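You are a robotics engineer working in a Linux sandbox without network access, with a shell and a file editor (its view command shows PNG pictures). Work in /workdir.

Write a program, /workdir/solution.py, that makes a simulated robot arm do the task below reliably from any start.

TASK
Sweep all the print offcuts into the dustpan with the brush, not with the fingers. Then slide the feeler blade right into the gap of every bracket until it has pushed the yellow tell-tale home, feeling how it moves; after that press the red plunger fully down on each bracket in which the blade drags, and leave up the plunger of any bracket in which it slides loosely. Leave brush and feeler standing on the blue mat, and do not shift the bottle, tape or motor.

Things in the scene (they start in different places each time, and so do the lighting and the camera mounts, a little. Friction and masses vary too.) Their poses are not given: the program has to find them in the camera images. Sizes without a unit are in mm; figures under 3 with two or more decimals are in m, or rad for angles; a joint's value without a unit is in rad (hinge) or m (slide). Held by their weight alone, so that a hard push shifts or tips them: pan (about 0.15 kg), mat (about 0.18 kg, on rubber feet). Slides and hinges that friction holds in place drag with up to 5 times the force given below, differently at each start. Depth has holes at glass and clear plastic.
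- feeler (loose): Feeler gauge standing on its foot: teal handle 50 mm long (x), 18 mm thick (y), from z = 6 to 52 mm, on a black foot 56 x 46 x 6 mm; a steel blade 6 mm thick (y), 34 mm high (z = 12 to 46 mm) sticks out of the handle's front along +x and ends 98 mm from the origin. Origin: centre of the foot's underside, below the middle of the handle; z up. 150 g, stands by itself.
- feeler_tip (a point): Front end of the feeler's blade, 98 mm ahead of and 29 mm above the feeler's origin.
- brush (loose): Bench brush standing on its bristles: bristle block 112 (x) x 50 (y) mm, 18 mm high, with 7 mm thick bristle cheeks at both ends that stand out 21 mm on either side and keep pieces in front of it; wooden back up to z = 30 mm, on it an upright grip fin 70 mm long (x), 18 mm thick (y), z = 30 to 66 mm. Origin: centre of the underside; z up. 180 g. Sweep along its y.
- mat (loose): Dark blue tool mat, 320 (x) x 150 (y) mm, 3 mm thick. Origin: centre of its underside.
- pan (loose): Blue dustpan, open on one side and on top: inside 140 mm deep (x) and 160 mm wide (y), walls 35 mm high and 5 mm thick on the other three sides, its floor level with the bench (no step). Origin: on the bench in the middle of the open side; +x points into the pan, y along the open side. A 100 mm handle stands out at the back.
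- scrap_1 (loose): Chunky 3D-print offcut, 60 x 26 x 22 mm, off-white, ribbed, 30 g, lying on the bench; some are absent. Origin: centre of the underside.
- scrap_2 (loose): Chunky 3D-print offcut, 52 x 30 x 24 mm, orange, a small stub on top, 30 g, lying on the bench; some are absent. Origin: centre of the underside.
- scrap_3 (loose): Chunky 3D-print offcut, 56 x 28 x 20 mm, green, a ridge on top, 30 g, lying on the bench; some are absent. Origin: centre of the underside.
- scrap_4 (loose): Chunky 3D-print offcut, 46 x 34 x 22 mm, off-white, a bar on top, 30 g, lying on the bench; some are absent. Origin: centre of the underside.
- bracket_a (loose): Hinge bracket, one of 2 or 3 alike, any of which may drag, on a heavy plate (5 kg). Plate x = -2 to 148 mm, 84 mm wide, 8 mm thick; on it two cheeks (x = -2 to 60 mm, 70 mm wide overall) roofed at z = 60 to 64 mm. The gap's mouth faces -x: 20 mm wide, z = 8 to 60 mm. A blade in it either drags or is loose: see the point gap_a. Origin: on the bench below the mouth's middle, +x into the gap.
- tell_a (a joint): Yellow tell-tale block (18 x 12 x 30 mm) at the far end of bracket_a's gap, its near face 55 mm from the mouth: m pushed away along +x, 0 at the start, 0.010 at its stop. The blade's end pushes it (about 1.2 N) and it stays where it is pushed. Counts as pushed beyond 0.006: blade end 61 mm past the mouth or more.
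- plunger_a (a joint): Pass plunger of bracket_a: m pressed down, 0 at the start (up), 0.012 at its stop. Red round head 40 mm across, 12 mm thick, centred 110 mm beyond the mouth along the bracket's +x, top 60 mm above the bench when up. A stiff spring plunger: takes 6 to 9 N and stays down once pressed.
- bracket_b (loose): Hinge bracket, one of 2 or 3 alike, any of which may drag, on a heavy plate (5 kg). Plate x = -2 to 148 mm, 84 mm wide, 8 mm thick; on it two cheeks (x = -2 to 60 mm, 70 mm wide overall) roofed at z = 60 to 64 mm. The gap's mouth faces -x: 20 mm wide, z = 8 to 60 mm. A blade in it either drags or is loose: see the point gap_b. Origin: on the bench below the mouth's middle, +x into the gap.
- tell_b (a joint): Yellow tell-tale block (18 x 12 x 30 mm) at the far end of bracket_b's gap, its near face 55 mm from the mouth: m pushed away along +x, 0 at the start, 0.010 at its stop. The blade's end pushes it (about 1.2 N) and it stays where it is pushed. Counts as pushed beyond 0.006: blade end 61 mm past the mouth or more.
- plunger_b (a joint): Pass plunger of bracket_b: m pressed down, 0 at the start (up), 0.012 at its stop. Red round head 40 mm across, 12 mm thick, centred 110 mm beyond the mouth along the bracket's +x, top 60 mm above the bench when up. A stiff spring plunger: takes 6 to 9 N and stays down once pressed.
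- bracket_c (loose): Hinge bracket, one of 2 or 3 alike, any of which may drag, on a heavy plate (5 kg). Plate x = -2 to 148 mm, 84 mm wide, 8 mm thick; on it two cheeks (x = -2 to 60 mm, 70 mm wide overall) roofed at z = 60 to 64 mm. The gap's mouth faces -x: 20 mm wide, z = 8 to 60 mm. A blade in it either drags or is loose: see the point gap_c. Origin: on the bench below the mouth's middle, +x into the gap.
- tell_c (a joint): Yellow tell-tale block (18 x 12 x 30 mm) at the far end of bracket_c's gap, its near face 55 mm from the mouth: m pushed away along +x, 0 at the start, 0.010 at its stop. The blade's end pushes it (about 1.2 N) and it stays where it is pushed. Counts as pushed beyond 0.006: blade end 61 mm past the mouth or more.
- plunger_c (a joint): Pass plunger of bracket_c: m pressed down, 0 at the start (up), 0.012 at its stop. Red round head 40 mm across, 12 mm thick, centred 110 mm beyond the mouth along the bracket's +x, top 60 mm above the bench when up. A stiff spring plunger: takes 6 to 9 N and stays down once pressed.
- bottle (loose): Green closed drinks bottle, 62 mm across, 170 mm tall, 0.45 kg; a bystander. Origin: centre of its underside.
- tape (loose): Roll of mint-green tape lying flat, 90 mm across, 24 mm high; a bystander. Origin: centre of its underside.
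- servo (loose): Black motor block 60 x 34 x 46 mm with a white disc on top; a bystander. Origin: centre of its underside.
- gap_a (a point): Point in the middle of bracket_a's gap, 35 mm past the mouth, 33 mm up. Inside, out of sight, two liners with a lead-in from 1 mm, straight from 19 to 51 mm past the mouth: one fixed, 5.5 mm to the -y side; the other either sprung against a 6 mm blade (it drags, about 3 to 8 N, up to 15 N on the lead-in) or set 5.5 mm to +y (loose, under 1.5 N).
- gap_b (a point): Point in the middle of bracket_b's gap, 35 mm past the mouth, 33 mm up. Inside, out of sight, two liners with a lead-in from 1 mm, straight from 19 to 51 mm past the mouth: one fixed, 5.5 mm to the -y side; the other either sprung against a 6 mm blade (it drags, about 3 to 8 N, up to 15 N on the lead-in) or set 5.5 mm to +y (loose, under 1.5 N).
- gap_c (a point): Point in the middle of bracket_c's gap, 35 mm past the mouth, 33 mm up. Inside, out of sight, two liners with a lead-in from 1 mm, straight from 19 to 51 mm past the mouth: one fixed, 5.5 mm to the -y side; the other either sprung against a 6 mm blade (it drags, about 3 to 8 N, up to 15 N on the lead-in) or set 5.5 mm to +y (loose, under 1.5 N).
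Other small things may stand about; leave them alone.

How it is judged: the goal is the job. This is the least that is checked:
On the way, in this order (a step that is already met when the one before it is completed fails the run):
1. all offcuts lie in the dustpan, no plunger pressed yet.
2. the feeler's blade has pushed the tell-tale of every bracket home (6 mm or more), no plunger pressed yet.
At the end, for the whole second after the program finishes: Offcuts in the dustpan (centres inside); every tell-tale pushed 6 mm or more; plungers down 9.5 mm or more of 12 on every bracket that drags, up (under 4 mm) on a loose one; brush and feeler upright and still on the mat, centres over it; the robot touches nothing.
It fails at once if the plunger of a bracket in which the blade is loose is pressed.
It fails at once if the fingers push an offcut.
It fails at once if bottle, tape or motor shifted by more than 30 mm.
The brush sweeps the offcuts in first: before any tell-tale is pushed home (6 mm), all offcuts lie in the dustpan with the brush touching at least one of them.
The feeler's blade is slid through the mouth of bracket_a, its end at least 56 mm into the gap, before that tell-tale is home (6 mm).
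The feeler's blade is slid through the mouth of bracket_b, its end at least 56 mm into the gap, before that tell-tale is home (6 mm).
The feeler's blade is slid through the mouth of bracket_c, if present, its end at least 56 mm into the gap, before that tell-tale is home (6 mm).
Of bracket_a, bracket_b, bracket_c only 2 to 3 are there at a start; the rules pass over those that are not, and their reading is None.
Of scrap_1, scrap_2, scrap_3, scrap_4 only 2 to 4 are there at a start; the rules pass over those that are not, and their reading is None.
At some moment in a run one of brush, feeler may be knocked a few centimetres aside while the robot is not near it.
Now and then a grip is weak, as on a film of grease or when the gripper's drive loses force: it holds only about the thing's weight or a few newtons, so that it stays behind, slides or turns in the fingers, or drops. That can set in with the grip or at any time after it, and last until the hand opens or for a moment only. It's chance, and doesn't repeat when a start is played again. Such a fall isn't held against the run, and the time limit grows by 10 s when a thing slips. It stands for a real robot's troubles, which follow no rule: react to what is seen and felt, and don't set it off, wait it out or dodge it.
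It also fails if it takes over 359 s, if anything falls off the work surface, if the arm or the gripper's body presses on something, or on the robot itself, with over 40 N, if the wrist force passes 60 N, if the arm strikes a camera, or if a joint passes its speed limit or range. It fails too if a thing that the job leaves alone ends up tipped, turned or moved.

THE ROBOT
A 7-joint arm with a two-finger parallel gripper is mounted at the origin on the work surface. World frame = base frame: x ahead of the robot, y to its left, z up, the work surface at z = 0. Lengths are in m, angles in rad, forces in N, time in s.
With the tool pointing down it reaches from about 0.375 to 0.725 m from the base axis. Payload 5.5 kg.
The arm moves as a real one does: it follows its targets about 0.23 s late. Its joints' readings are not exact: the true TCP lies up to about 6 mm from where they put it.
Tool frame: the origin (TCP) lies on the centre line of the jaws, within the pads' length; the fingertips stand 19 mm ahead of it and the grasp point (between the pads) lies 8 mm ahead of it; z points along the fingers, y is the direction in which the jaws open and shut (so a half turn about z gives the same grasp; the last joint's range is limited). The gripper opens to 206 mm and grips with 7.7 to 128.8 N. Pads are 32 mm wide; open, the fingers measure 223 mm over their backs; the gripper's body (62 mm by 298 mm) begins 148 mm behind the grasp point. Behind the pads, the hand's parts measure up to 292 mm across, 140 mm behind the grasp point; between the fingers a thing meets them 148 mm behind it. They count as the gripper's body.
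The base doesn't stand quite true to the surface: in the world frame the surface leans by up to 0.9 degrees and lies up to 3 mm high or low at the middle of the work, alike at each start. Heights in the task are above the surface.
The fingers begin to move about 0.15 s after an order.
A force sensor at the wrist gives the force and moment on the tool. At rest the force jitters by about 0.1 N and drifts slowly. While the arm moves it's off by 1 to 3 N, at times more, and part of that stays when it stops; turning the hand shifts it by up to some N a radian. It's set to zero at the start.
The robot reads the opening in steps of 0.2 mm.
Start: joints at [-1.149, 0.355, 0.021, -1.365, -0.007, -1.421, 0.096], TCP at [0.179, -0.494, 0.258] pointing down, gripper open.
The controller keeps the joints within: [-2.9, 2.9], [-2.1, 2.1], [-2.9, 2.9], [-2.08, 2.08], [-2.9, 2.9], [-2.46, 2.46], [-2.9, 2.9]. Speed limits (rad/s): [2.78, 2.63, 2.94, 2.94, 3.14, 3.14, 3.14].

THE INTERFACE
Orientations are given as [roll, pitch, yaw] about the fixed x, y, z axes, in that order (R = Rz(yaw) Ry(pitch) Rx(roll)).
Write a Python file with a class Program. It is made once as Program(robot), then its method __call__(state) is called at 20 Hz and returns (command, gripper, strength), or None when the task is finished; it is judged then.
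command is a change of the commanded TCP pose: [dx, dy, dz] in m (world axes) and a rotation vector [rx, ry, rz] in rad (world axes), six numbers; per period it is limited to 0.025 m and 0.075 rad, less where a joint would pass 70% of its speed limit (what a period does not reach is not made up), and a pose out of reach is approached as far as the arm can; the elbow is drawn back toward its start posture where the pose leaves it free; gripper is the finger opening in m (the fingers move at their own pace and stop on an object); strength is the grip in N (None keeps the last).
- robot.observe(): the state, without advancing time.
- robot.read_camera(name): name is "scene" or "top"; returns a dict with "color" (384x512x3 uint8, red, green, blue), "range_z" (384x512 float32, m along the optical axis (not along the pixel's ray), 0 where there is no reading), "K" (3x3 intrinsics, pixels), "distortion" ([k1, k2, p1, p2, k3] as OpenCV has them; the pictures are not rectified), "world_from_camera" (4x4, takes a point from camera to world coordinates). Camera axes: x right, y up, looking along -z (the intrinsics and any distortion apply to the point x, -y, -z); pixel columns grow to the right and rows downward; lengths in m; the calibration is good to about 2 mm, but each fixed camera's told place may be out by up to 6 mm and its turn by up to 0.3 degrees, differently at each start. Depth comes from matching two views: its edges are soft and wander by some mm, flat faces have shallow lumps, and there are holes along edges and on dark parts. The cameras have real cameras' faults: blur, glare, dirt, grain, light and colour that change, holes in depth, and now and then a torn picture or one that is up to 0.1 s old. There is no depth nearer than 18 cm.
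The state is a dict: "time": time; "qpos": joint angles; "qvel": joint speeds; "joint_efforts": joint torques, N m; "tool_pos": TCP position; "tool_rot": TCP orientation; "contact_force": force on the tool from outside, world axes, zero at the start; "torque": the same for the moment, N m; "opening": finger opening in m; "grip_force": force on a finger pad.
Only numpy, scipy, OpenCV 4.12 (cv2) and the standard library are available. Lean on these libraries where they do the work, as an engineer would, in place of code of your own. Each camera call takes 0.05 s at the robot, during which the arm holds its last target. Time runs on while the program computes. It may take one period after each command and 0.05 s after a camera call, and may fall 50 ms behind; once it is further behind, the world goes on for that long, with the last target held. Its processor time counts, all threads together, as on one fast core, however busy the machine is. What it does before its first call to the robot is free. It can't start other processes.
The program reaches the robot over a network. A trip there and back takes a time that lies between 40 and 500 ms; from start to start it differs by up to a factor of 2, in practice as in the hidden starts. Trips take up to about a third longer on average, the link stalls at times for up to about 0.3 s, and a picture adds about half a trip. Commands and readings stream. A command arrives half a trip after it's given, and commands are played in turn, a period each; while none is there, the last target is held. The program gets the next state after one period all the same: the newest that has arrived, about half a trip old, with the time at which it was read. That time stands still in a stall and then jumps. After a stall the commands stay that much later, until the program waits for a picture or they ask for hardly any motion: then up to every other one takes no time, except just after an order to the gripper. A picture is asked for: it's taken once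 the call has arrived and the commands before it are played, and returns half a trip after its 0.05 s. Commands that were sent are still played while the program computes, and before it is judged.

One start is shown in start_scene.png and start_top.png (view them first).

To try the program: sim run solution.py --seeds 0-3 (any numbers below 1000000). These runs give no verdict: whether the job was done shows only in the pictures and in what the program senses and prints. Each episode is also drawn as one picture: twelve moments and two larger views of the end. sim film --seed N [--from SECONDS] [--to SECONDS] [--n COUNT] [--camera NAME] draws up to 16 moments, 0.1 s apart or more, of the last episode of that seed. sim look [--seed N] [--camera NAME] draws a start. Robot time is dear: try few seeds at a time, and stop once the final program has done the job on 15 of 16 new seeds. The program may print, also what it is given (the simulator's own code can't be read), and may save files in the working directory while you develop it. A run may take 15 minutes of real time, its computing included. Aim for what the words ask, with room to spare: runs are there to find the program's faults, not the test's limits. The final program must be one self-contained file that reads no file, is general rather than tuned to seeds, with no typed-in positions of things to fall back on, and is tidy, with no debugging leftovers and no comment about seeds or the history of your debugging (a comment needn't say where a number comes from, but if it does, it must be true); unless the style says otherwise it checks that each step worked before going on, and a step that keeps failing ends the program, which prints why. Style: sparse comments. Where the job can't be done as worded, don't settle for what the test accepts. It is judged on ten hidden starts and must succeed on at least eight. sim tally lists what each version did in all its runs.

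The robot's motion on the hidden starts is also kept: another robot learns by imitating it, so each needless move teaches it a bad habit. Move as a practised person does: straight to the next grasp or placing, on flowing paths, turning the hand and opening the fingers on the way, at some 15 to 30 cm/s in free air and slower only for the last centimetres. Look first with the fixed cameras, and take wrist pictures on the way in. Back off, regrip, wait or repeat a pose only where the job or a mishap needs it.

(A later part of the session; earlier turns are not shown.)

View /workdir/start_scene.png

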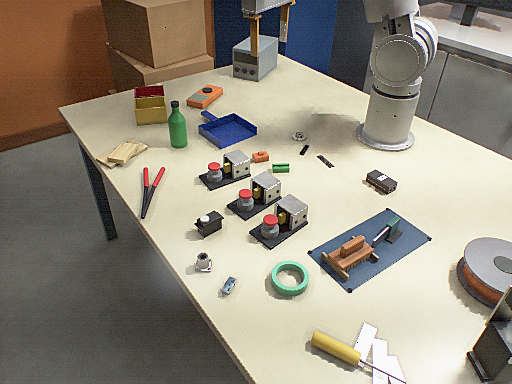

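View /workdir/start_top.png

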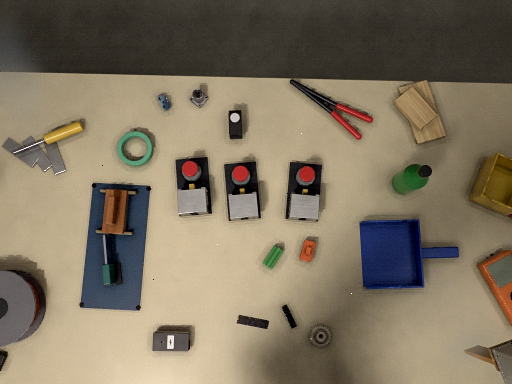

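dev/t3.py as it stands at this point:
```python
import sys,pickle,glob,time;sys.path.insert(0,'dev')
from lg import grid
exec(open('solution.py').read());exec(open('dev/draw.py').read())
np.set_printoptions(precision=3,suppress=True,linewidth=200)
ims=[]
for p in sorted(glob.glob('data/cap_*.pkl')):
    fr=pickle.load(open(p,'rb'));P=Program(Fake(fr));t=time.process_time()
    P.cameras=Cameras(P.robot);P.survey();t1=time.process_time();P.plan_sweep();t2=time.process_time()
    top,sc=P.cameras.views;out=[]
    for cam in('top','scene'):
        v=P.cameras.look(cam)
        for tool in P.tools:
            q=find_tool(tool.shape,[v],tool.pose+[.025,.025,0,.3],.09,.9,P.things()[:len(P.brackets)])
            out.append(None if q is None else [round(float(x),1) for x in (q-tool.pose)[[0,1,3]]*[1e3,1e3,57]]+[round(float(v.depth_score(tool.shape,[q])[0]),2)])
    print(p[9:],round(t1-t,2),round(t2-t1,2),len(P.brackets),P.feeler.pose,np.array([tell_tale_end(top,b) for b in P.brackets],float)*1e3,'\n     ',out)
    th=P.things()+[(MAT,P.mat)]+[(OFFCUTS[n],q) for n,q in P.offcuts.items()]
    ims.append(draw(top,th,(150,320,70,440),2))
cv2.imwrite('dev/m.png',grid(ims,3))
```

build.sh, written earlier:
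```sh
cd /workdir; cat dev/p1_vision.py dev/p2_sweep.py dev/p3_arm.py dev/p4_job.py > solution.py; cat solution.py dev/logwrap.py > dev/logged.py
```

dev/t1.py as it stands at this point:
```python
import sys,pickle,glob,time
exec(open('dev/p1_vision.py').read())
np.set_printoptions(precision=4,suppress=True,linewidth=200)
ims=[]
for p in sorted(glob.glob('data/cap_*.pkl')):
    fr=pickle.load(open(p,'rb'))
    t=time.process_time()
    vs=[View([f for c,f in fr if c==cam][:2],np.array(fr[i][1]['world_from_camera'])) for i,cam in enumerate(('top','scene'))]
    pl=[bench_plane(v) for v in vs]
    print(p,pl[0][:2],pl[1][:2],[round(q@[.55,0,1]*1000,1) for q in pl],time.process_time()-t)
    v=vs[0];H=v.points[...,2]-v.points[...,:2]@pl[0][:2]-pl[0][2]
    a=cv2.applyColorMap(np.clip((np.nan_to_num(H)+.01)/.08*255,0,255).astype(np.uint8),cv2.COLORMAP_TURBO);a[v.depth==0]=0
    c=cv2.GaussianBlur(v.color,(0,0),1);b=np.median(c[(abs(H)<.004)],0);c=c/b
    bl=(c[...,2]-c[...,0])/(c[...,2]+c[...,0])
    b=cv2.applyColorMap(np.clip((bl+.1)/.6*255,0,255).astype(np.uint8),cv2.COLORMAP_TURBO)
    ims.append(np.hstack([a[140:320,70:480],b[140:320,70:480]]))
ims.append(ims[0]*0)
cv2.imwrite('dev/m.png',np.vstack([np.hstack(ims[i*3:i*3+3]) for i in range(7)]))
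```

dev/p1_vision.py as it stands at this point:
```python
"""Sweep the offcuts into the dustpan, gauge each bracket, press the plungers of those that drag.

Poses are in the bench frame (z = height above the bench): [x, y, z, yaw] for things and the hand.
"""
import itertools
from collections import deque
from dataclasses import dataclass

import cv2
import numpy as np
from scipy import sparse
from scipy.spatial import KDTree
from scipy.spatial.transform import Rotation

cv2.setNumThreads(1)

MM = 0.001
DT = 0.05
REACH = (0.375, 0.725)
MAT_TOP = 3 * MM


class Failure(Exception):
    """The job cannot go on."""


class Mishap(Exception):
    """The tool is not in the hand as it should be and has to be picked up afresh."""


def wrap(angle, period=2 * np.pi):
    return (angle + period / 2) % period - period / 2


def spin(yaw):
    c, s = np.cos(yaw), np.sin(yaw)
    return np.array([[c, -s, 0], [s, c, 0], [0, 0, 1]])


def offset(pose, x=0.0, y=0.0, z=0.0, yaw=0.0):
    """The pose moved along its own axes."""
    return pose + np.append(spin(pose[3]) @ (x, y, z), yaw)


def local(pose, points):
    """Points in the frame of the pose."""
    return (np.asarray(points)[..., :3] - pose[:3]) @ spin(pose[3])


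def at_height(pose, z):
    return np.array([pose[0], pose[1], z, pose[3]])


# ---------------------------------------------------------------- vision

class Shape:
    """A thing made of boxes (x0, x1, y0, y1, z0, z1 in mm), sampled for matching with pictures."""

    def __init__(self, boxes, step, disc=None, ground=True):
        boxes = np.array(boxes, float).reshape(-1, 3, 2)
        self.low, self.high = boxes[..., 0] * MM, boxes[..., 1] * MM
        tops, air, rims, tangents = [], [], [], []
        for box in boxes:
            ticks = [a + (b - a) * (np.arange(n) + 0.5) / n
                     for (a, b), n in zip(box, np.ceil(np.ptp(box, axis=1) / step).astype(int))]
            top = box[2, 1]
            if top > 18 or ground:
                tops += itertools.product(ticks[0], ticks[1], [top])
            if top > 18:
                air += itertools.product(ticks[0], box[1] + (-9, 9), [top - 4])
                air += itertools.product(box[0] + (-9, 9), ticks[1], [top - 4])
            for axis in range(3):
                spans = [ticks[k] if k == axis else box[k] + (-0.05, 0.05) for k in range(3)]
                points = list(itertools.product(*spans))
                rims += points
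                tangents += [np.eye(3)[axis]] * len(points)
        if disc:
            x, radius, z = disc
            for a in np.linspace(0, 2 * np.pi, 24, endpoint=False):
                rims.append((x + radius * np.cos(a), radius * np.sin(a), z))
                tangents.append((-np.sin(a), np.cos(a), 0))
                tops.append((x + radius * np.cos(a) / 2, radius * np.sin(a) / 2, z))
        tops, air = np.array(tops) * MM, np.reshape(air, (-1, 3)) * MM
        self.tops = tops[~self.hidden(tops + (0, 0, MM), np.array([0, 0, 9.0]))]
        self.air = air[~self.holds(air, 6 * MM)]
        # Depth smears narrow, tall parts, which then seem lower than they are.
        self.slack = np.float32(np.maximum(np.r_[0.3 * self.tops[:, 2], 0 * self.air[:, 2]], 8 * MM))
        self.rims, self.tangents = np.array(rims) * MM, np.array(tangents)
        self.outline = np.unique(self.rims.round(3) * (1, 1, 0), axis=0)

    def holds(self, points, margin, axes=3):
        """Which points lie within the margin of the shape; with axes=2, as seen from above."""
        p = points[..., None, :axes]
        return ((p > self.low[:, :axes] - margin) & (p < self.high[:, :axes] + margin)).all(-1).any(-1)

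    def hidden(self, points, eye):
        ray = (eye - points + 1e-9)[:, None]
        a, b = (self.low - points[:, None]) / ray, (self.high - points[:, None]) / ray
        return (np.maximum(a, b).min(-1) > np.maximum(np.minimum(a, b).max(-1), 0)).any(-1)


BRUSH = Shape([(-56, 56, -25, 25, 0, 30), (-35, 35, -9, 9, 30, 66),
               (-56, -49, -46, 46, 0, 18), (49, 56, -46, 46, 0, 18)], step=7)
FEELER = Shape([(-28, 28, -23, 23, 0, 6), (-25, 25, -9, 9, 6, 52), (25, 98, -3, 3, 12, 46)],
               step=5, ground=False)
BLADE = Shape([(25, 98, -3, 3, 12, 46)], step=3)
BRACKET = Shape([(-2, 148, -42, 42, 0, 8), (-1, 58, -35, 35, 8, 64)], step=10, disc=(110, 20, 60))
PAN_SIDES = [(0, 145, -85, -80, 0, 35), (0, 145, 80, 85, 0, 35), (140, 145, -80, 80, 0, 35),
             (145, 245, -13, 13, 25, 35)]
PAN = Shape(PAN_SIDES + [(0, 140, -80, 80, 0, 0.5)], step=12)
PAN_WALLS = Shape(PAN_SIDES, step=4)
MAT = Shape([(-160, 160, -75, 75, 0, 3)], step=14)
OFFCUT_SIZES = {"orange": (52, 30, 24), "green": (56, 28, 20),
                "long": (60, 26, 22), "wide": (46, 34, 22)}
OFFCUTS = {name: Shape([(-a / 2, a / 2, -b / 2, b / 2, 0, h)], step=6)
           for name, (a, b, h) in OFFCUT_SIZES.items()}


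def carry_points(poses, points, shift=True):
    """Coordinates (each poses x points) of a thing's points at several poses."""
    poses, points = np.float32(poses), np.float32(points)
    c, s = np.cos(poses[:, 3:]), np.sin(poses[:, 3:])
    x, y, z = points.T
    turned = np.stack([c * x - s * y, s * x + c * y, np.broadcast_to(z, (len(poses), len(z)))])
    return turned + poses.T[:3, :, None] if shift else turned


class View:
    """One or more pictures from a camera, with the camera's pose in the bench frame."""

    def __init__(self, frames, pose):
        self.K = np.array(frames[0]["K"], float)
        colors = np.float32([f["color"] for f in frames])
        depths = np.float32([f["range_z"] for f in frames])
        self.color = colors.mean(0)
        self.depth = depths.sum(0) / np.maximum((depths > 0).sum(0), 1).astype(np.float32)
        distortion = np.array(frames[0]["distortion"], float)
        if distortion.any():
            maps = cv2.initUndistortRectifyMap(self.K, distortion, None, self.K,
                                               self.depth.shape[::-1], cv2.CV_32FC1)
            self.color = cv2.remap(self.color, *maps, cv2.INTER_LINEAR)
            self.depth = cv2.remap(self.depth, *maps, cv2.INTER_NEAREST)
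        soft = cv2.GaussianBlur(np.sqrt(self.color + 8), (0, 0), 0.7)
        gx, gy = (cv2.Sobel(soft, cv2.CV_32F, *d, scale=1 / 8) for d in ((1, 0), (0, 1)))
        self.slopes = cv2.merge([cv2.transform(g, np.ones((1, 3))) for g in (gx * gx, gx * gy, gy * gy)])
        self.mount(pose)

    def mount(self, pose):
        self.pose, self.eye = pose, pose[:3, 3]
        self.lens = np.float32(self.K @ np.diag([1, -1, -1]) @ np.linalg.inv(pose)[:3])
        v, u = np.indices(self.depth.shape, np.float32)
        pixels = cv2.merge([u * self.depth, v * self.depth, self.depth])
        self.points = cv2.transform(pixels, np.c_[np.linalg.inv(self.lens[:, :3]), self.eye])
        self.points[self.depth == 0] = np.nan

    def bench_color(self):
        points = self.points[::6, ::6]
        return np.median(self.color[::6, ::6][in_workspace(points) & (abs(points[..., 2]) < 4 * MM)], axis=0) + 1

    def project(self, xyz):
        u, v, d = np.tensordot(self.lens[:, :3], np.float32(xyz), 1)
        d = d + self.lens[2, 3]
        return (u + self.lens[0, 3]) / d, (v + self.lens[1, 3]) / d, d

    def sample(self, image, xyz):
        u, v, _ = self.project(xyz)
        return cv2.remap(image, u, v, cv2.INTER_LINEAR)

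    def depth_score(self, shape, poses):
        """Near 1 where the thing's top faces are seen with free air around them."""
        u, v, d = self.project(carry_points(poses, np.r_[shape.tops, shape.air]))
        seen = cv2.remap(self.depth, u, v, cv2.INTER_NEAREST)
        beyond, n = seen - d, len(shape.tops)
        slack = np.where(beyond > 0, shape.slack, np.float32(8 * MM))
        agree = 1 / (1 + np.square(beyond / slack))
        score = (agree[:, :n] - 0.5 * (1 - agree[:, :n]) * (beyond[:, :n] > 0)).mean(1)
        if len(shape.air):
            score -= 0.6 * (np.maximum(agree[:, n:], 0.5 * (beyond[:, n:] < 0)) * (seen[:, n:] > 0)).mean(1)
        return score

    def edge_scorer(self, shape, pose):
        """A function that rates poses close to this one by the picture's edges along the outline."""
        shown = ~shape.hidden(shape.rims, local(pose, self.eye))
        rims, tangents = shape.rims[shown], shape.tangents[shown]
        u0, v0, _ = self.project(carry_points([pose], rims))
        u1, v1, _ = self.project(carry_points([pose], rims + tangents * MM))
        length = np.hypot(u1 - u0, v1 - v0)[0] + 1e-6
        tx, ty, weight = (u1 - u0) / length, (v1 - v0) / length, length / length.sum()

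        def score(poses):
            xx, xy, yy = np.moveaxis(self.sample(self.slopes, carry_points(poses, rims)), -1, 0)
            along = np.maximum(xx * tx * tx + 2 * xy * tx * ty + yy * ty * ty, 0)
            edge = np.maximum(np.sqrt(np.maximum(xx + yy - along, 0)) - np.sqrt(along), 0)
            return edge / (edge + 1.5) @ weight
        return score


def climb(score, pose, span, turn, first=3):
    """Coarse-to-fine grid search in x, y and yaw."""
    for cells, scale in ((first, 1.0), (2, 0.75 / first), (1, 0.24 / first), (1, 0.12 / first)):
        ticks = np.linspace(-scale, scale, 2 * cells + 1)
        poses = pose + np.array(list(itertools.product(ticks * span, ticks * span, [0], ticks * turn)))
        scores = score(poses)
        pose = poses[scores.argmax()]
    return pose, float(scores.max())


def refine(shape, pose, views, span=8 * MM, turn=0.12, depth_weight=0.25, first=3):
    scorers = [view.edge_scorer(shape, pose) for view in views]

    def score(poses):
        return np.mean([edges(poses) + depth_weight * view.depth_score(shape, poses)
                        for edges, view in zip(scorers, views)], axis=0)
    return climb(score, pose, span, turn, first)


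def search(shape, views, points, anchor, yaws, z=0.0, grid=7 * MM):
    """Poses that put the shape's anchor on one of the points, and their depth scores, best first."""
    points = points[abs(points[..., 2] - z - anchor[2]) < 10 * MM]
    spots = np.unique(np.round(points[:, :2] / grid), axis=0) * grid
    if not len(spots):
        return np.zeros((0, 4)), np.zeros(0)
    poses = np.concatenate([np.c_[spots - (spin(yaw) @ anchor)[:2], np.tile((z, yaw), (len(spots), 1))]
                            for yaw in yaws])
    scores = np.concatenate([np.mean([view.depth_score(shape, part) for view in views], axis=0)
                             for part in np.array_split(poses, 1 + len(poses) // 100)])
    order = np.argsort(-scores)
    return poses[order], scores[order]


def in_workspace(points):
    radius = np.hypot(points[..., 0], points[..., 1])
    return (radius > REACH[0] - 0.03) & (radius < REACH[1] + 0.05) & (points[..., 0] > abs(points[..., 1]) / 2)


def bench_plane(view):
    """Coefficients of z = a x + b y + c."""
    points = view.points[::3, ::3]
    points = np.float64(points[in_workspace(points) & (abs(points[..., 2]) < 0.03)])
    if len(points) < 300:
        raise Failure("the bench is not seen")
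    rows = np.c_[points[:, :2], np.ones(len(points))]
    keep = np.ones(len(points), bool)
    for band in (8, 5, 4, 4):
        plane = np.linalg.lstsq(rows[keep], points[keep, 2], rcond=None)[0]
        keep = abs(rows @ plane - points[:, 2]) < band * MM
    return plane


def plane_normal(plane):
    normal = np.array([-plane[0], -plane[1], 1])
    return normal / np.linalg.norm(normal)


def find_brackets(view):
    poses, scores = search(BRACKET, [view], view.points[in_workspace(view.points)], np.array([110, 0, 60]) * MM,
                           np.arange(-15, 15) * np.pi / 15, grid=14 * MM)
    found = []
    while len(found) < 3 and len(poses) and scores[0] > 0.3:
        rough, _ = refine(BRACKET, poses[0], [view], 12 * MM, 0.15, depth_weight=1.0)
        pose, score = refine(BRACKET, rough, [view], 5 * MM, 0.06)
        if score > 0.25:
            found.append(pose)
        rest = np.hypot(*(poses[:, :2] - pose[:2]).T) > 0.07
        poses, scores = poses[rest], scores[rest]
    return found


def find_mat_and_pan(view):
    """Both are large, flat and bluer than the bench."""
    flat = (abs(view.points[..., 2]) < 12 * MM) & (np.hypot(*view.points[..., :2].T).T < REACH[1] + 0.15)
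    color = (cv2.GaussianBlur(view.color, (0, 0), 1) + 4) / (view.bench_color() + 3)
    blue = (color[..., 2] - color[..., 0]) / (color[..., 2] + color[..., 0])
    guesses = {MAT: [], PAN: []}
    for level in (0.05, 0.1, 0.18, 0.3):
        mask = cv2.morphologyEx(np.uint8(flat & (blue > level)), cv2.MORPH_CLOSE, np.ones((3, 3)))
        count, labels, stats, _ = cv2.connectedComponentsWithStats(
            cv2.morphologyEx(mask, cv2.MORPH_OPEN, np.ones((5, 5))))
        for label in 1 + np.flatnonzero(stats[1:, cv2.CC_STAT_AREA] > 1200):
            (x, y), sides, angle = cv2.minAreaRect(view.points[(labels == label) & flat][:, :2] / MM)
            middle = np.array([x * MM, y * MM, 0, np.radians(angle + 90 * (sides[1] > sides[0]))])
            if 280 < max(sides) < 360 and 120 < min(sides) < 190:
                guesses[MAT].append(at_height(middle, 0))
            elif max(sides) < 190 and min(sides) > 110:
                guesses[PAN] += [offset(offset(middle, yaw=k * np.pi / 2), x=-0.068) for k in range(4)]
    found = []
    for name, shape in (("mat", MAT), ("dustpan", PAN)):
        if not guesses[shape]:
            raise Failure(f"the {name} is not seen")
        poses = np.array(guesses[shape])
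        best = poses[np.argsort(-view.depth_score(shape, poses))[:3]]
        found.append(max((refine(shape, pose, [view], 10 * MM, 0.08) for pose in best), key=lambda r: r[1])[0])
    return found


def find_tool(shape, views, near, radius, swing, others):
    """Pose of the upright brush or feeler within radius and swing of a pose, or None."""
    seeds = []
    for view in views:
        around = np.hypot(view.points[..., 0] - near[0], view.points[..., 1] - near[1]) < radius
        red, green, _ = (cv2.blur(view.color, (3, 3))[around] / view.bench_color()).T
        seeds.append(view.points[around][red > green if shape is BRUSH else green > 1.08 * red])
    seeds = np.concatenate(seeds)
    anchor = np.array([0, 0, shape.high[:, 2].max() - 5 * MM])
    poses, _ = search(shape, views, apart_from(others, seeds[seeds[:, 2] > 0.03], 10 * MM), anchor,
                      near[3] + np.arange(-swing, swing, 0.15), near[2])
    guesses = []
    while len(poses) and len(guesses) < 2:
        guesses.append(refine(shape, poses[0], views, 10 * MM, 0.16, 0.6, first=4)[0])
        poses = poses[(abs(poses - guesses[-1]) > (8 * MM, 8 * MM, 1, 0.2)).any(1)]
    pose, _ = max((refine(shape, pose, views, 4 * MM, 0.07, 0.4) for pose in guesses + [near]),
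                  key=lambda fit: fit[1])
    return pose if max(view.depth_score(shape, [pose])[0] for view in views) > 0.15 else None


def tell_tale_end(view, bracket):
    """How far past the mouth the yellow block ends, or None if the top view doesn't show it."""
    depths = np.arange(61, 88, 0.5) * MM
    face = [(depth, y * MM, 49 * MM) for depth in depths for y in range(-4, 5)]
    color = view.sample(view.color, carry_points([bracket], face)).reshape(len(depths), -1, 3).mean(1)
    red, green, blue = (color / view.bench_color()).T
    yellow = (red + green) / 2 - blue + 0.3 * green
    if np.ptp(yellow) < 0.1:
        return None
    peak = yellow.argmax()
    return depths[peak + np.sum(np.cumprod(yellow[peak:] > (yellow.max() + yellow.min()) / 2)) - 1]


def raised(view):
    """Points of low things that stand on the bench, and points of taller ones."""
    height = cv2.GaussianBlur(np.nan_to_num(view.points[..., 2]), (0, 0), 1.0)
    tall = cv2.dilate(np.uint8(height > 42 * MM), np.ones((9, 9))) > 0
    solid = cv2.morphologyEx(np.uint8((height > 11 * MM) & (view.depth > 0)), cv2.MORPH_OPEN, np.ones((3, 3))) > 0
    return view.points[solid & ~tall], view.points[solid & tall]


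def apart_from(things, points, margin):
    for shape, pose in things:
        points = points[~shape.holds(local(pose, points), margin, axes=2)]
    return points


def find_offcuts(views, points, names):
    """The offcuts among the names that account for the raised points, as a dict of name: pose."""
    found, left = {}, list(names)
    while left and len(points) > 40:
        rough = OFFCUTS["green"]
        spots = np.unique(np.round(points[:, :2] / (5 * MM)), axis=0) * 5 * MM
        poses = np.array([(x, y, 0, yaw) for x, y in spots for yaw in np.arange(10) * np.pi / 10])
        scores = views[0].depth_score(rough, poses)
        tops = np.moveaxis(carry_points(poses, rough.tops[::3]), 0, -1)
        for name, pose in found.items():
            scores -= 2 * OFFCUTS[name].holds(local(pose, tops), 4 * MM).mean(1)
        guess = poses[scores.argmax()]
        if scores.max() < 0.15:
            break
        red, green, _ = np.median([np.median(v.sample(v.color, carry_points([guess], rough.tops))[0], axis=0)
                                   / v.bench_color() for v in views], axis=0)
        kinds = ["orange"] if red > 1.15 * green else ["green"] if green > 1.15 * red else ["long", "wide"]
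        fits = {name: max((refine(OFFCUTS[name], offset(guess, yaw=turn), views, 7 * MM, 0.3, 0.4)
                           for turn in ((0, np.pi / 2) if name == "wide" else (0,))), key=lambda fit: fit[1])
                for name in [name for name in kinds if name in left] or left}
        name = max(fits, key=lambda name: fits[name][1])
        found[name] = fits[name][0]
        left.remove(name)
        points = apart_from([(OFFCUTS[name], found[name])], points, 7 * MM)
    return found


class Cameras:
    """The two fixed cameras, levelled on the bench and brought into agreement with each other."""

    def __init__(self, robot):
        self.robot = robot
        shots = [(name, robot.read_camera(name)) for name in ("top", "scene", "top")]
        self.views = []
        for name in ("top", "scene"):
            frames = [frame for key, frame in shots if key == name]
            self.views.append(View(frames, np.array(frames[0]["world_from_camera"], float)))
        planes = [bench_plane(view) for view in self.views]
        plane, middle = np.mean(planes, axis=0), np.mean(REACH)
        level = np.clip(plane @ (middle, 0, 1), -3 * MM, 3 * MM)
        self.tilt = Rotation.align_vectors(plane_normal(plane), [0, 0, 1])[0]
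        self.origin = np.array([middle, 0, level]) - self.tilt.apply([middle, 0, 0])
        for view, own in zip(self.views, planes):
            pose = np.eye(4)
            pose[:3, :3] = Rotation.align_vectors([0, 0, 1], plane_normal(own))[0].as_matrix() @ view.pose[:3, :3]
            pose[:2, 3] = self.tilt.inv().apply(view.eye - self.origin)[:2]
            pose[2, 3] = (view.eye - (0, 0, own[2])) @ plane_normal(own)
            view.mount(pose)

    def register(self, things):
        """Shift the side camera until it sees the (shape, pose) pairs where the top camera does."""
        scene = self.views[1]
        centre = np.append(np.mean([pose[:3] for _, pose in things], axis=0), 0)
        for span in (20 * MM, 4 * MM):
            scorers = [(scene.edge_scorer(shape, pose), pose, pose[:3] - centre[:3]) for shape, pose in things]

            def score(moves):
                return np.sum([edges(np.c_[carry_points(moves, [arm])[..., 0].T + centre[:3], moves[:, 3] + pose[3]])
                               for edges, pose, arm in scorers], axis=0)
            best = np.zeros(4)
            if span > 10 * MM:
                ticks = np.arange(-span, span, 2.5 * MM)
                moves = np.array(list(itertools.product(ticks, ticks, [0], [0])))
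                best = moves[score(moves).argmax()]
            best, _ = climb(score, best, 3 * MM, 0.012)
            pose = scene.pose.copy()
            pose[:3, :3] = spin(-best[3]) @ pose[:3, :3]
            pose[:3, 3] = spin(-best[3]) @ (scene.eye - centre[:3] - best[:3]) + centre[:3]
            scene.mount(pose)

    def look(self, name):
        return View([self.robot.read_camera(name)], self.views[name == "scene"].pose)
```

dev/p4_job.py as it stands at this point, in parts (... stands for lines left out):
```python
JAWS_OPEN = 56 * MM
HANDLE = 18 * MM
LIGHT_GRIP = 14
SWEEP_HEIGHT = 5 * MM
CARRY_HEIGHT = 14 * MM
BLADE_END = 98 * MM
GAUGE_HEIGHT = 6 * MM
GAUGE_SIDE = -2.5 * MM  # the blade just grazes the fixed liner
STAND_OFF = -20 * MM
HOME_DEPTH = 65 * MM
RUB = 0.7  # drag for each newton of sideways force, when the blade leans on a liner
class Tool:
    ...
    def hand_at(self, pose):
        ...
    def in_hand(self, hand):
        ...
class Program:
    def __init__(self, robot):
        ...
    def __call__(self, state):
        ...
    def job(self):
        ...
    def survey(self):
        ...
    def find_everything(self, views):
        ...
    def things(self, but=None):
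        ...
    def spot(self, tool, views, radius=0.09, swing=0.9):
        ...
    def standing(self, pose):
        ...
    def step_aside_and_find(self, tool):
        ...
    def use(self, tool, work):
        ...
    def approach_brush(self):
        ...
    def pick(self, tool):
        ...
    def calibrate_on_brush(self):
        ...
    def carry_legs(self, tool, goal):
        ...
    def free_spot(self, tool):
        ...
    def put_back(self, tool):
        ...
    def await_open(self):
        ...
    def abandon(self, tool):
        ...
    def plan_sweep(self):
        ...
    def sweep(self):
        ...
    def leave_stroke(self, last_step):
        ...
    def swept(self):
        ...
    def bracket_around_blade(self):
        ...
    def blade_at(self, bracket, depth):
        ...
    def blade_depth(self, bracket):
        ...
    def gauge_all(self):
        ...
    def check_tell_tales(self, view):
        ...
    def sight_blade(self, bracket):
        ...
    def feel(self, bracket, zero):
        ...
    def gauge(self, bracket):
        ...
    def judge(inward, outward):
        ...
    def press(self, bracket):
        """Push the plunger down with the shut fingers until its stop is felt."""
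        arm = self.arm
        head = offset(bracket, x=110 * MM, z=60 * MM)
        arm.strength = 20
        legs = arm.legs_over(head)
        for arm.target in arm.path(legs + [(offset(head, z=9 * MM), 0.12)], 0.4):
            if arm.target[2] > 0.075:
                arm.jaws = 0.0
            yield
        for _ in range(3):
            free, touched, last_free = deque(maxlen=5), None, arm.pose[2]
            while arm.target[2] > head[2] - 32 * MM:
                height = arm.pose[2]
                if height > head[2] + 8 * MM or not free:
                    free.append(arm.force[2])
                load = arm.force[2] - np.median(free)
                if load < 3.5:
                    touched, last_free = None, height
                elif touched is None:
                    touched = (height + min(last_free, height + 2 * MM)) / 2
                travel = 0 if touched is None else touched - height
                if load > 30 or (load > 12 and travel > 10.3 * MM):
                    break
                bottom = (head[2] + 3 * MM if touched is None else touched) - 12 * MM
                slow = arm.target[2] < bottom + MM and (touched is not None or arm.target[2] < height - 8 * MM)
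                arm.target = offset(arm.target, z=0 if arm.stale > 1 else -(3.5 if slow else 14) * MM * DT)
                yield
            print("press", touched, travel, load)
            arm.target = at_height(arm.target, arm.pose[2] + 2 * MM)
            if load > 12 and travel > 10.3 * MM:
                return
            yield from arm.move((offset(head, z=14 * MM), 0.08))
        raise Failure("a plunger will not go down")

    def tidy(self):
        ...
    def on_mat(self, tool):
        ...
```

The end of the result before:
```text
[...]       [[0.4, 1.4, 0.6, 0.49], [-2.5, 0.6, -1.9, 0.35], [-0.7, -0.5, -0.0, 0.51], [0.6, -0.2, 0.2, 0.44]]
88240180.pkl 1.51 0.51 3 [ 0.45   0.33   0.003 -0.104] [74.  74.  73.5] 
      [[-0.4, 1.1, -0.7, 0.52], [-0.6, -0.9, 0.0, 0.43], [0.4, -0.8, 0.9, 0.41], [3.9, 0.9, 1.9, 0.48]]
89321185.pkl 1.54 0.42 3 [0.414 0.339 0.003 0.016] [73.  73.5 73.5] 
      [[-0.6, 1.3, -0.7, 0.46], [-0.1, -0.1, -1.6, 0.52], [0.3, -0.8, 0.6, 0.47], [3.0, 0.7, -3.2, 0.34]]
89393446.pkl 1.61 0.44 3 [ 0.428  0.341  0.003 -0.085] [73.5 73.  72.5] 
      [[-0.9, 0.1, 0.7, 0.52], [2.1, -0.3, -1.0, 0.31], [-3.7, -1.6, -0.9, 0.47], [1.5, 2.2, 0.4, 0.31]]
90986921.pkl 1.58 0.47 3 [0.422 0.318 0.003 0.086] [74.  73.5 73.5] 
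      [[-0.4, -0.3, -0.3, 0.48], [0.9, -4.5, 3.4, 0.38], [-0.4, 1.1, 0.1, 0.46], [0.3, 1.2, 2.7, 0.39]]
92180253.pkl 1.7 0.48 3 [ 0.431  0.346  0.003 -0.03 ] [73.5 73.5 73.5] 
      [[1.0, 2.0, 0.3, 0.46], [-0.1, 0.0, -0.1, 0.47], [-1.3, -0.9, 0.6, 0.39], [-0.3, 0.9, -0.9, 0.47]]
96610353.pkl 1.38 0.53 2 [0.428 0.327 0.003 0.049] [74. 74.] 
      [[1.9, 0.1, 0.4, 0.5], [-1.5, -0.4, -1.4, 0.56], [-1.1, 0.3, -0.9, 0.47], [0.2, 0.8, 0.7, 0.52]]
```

```bash
cd /workdir; python3 - <<'E'
s=open('dev/p1_vision.py').read()
a=s.index("    found = []\n    while len(found) < 3");b=s.index("def find_mat_and_pan")
s=s[:a]+'''    red, green, _ = (view.sample(view.color, carry_points(poses, [PLUNGER]))[:, 0] / view.bench_color()).T
    poses = poses[(red > 1.15 * green) & (scores > 0.3)]
    found = []
    while len(found) < 3 and len(poses):
        rough, _ = refine(BRACKET, poses[0], [view], 12 * MM, 0.15, 1.0, first=4)
        pose, score = refine(BRACKET, rough, [view], 5 * MM, 0.06, 0.1)
        print("bracket", round(score, 2), view.depth_score(BRACKET, [pose]))
        if view.depth_score(BRACKET, [pose])[0] > 0.5:
            found.append(pose)
        poses = poses[np.hypot(*(carry_points(poses, [PLUNGER])[:2, :, 0].T - offset(pose, *PLUNGER)[:2]).T) > 0.06]
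    return found


'''+s[b:]
s=s.replace('''np.array([110, 0, 60]) * MM,
                           np.arange(-15, 15) * np.pi / 15, grid=14 * MM)
''','''PLUNGER,
                           np.arange(-15, 15) * np.pi / 15, grid=12 * MM)
    if not len(poses):
        return []
''')
s=s.replace("MAT_TOP = 3 * MM\n","MAT_TOP = 3 * MM\nPLUNGER = np.array([110, 0, 60]) * MM\n")
s=s.replace('''    pose, _ = max((refine(shape, pose, views, 4 * MM, 0.07, 0.4) for pose in guesses + [near]),
                  key=lambda fit: fit[1])
''','''    fits = [refine(shape, pose, views, 6 * MM, 0.09, 0.1, first=4) for pose in guesses + [near]]
    pose, _ = max(fits, key=lambda fit: fit[1] + 0.15 * views[0].depth_score(shape, [fit[0]])[0])
''')
open('dev/p1_vision.py','w').write(s)
s=open('dev/p4_job.py').read()
s=s.replace("offset(bracket, x=110 * MM, z=60 * MM)","offset(bracket, *PLUNGER)")
open('dev/p4_job.py','w').write(s)
E
sh dev/build.sh; python3 dev/t3.py | tr '\n' ' ' | sed 's/\]\] /]]\n/g;s/bracket//g'
```

```text
 0.69 [0.588]  0.68 [0.547] 107218257.pkl 1.9 0.62 2 [ 0.424  0.348  0.003 -0.126] [73.5 73.5]        [[0.7, 1.4, 0.8, 0.44], [-0.1, 0.1, 0.3, 0.27], [-0.4, -0.6, -0.4, 0.47], [1.4, 0.2, -0.1, 0.37]]
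 0.63 [0.548]  0.61 [0.561]  0.61 [0.557] 116310549.pkl 2.11 0.31 3 [ 0.416  0.358  0.003 -0.099] [74.5 73.5 73.5]        [[0.2, 0.7, -0.3, 0.46], [-0.2, -0.7, 1.3, 0.42], [-0.5, -0.2, 0.2, 0.47], [-0.4, 0.6, -0.6, 0.45]]
 0.61 [0.582]  0.66 [0.595]  0.67 [0.573] 123610364.pkl 1.97 0.4 3 [0.452 0.348 0.003 0.117] [74.  74.  73.5]        [[0.3, 0.8, -0.1, 0.44], [-3.3, -0.5, 0.7, 0.41], [-1.4, -1.3, -0.7, 0.38], [-1.0, -0.5, 0.1, 0.53]]
 0.5 [0.57]  0.51 [0.566]  0.46 [0.578] 129357414.pkl 2.07 0.46 3 [ 0.405  0.329  0.003 -0.137] [74.  74.  74.5]        [[0.7, 0.5, -0.1, 0.41], [-0.5, 0.6, 0.3, 0.56], [-0.8, -0.9, -0.0, 0.41], [1.7, 0.1, -1.3, 0.29]]
 0.61 [0.58]  0.66 [0.606]  0.62 [0.577] 1799222649748.pkl 2.19 0.55 3 [ 0.429  0.329  0.003 -0.039] [73.5 74.  74. ]        [[1.3, 1.3, -0.4, 0.44], [-0.0, 0.9, -0.6, 0.34], [-0.4, -0.9, 0.7, 0.37], [-0.2, 0.2, -0.3, 0.24]]
 0.6 [0.562]  0.62 [0.603]  0.64 [0.58] 1799222649881.pkl 2.22 0.45 3 [ 0.426  0.337  0.003 -0.041] [73.5 73.  74. ]        [[0.5, 0.5, -0.3, 0.54], [-0.5, -0.6, 0.6, 0.29], [-0.6, -0.7, -0.4, 0.39], [0.5, 1.0, -0.7, 0.3]]
 0.62 [0.61]  0.57 [0.566]  0.62 [0.598] 1799222649990.pkl 2.13 0.55 3 [ 0.415  0.34   0.003 -0.001] [73. 73. 73.]        [[0.8, 1.3, -1.0, 0.46], [-0.3, -0.4, 0.3, 0.45], [-0.5, 0.1, -0.3, 0.41], [-0.2, 0.3, -0.6, 0.48]]
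 0.66 [0.558]  0.63 [0.593]  0.65 [0.563] 1799222650603.pkl 2.16 0.54 3 [0.434 0.313 0.003 0.013] [74.  73.  74.5]        [[0.2, 1.2, 0.5, 0.44], [-2.0, -0.2, 0.8, 0.24], [-0.6, -0.7, 0.0, 0.48], None]  0.61 [0.588]  0.62 [0.565]  0.61 [0.614] 54163186.pkl 2.03 0.45 3 [ 0.418  0.318  0.003 -0.008] [73.5 73.5 72.5]        [[0.3, -0.2, -0.5, 0.47], [-0.4, -0.7, 0.8, 0.47], [-0.6, -0.2, 0.4, 0.46], [1.0, 1.4, -0.3, 0.37]]
 0.64 [0.59]  0.63 [0.578] 74335687.pkl 1.96 0.5 2 [0.428 0.35  0.003 0.153] [74. 73.]        [[0.6, 0.6, -0.3, 0.49], [-0.1, 0.1, -0.1, 0.35], [-0.5, -1.3, 0.1, 0.43], [0.2, -0.2, -0.4, 0.15]]
 0.62 [0.624]  0.62 [0.602] 77784240.pkl 2.07 0.56 2 [ 0.438  0.355  0.003 -0.202] [74.5 74. ]        [[-0.5, 1.6, 0.7, 0.45], [-0.5, -0.0, 0.3, 0.4], [0.1, -0.6, 0.3, 0.47], [2.3, -0.9, -0.7, 0.58]]
 0.64 [0.55]  0.61 [0.625]  0.65 [0.572] 78156295.pkl 2.15 0.57 3 [ 0.424  0.341  0.003 -0.164] [74.5 74.  73. ]        [[0.0, 0.2, -0.6, 0.49], [-0.7, -0.1, 0.7, 0.45], [0.0, -0.7, 0.5, 0.31], [-0.7, -0.4, -0.0, 0.18]]
 0.61 [0.582]  0.59 [0.604] 83227262.pkl 2.11 0.56 2 [ 0.442  0.358  0.003 -0.109] [73.  73.5]        [[0.7, 0.9, -0.2, 0.43], [0.0, -0.0, 0.0, 0.3], [-0.5, 0.1, 0.2, 0.43], [-0.7, -0.3, 0.6, 0.16]]
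 0.65 [0.589]  0.64 [0.538]  0.62 [0.588] 84410770.pkl 2.32 1.06 3 [ 0.412  0.322  0.003 -0.042] [73.  72.5 73.5]        [[0.7, 1.2, 0.6, 0.49], [-0.3, 0.3, -0.1, 0.26], [-0.7, -0.6, -0.1, 0.51], [1.2, 0.3, -0.4, 0.44]]
 0.67 [0.606]  0.67 [0.565]  0.65 [0.611] 88240180.pkl 2.08 0.52 3 [ 0.451  0.33   0.003 -0.11 ] [74.5 74.  74. ]        [[0.2, 1.1, 0.1, 0.5], [-1.0, 0.2, 0.2, 0.39], [-0.9, -1.5, -0.1, 0.38], [1.8, 0.2, -0.3, 0.31]]
 0.58 [0.591]  0.58 [0.578]  0.6 [0.57] 89321185.pkl 2.07 0.47 3 [ 0.417  0.338  0.003 -0.009] [73.  74.  73.5]        [[-0.0, 1.6, 1.0, 0.43], [-2.6, 0.6, 0.6, 0.5], [0.0, -0.8, 0.1, 0.47], [0.8, -0.5, -0.1, 0.32]]
 0.63 [0.598]  0.62 [0.612]  0.57 [0.582] 89393446.pkl 2.26 0.45 3 [ 0.429  0.341  0.003 -0.09 ] [73.  73.  72.5]        [[0.3, 0.5, 0.8, 0.51], [-0.2, -0.1, 0.0, 0.26], [-2.8, -1.1, -0.7, 0.47], [-0.0, 0.7, -1.1, 0.2]]
 0.69 [0.6]  0.65 [0.576]  0.65 [0.574] 90986921.pkl 2.35 0.5 3 [0.422 0.318 0.003 0.086] [74.  73.5 73.5]        [[-0.2, -0.5, -0.1, 0.47], [1.1, -1.0, 0.9, 0.31], [-0.7, 0.5, -0.1, 0.45], [-2.4, 1.3, -0.4, 0.3]]
 0.68 [0.601]  0.67 [0.608]  0.66 [0.589] 92180253.pkl 2.31 0.48 3 [ 0.431  0.346  0.003 -0.033] [73.5 73.5 73.5]        [[0.6, 1.7, 0.2, 0.46], [-0.0, -0.2, 0.4, 0.47], [-1.5, -1.1, 0.4, 0.39], [-1.2, 0.3, -0.7, 0.44]]
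 0.65 [0.597]  0.64 [0.523] 96610353.pkl 2.29 0.59 2 [0.427 0.327 0.003 0.035] [74.5 74. ]        [[1.4, -0.0, -0.0, 0.49], [-0.2, -0.3, -0.3, 0.54], [-1.7, 0.3, -0.5, 0.47], [1.2, 1.0, -1.2, 0.42]]
```

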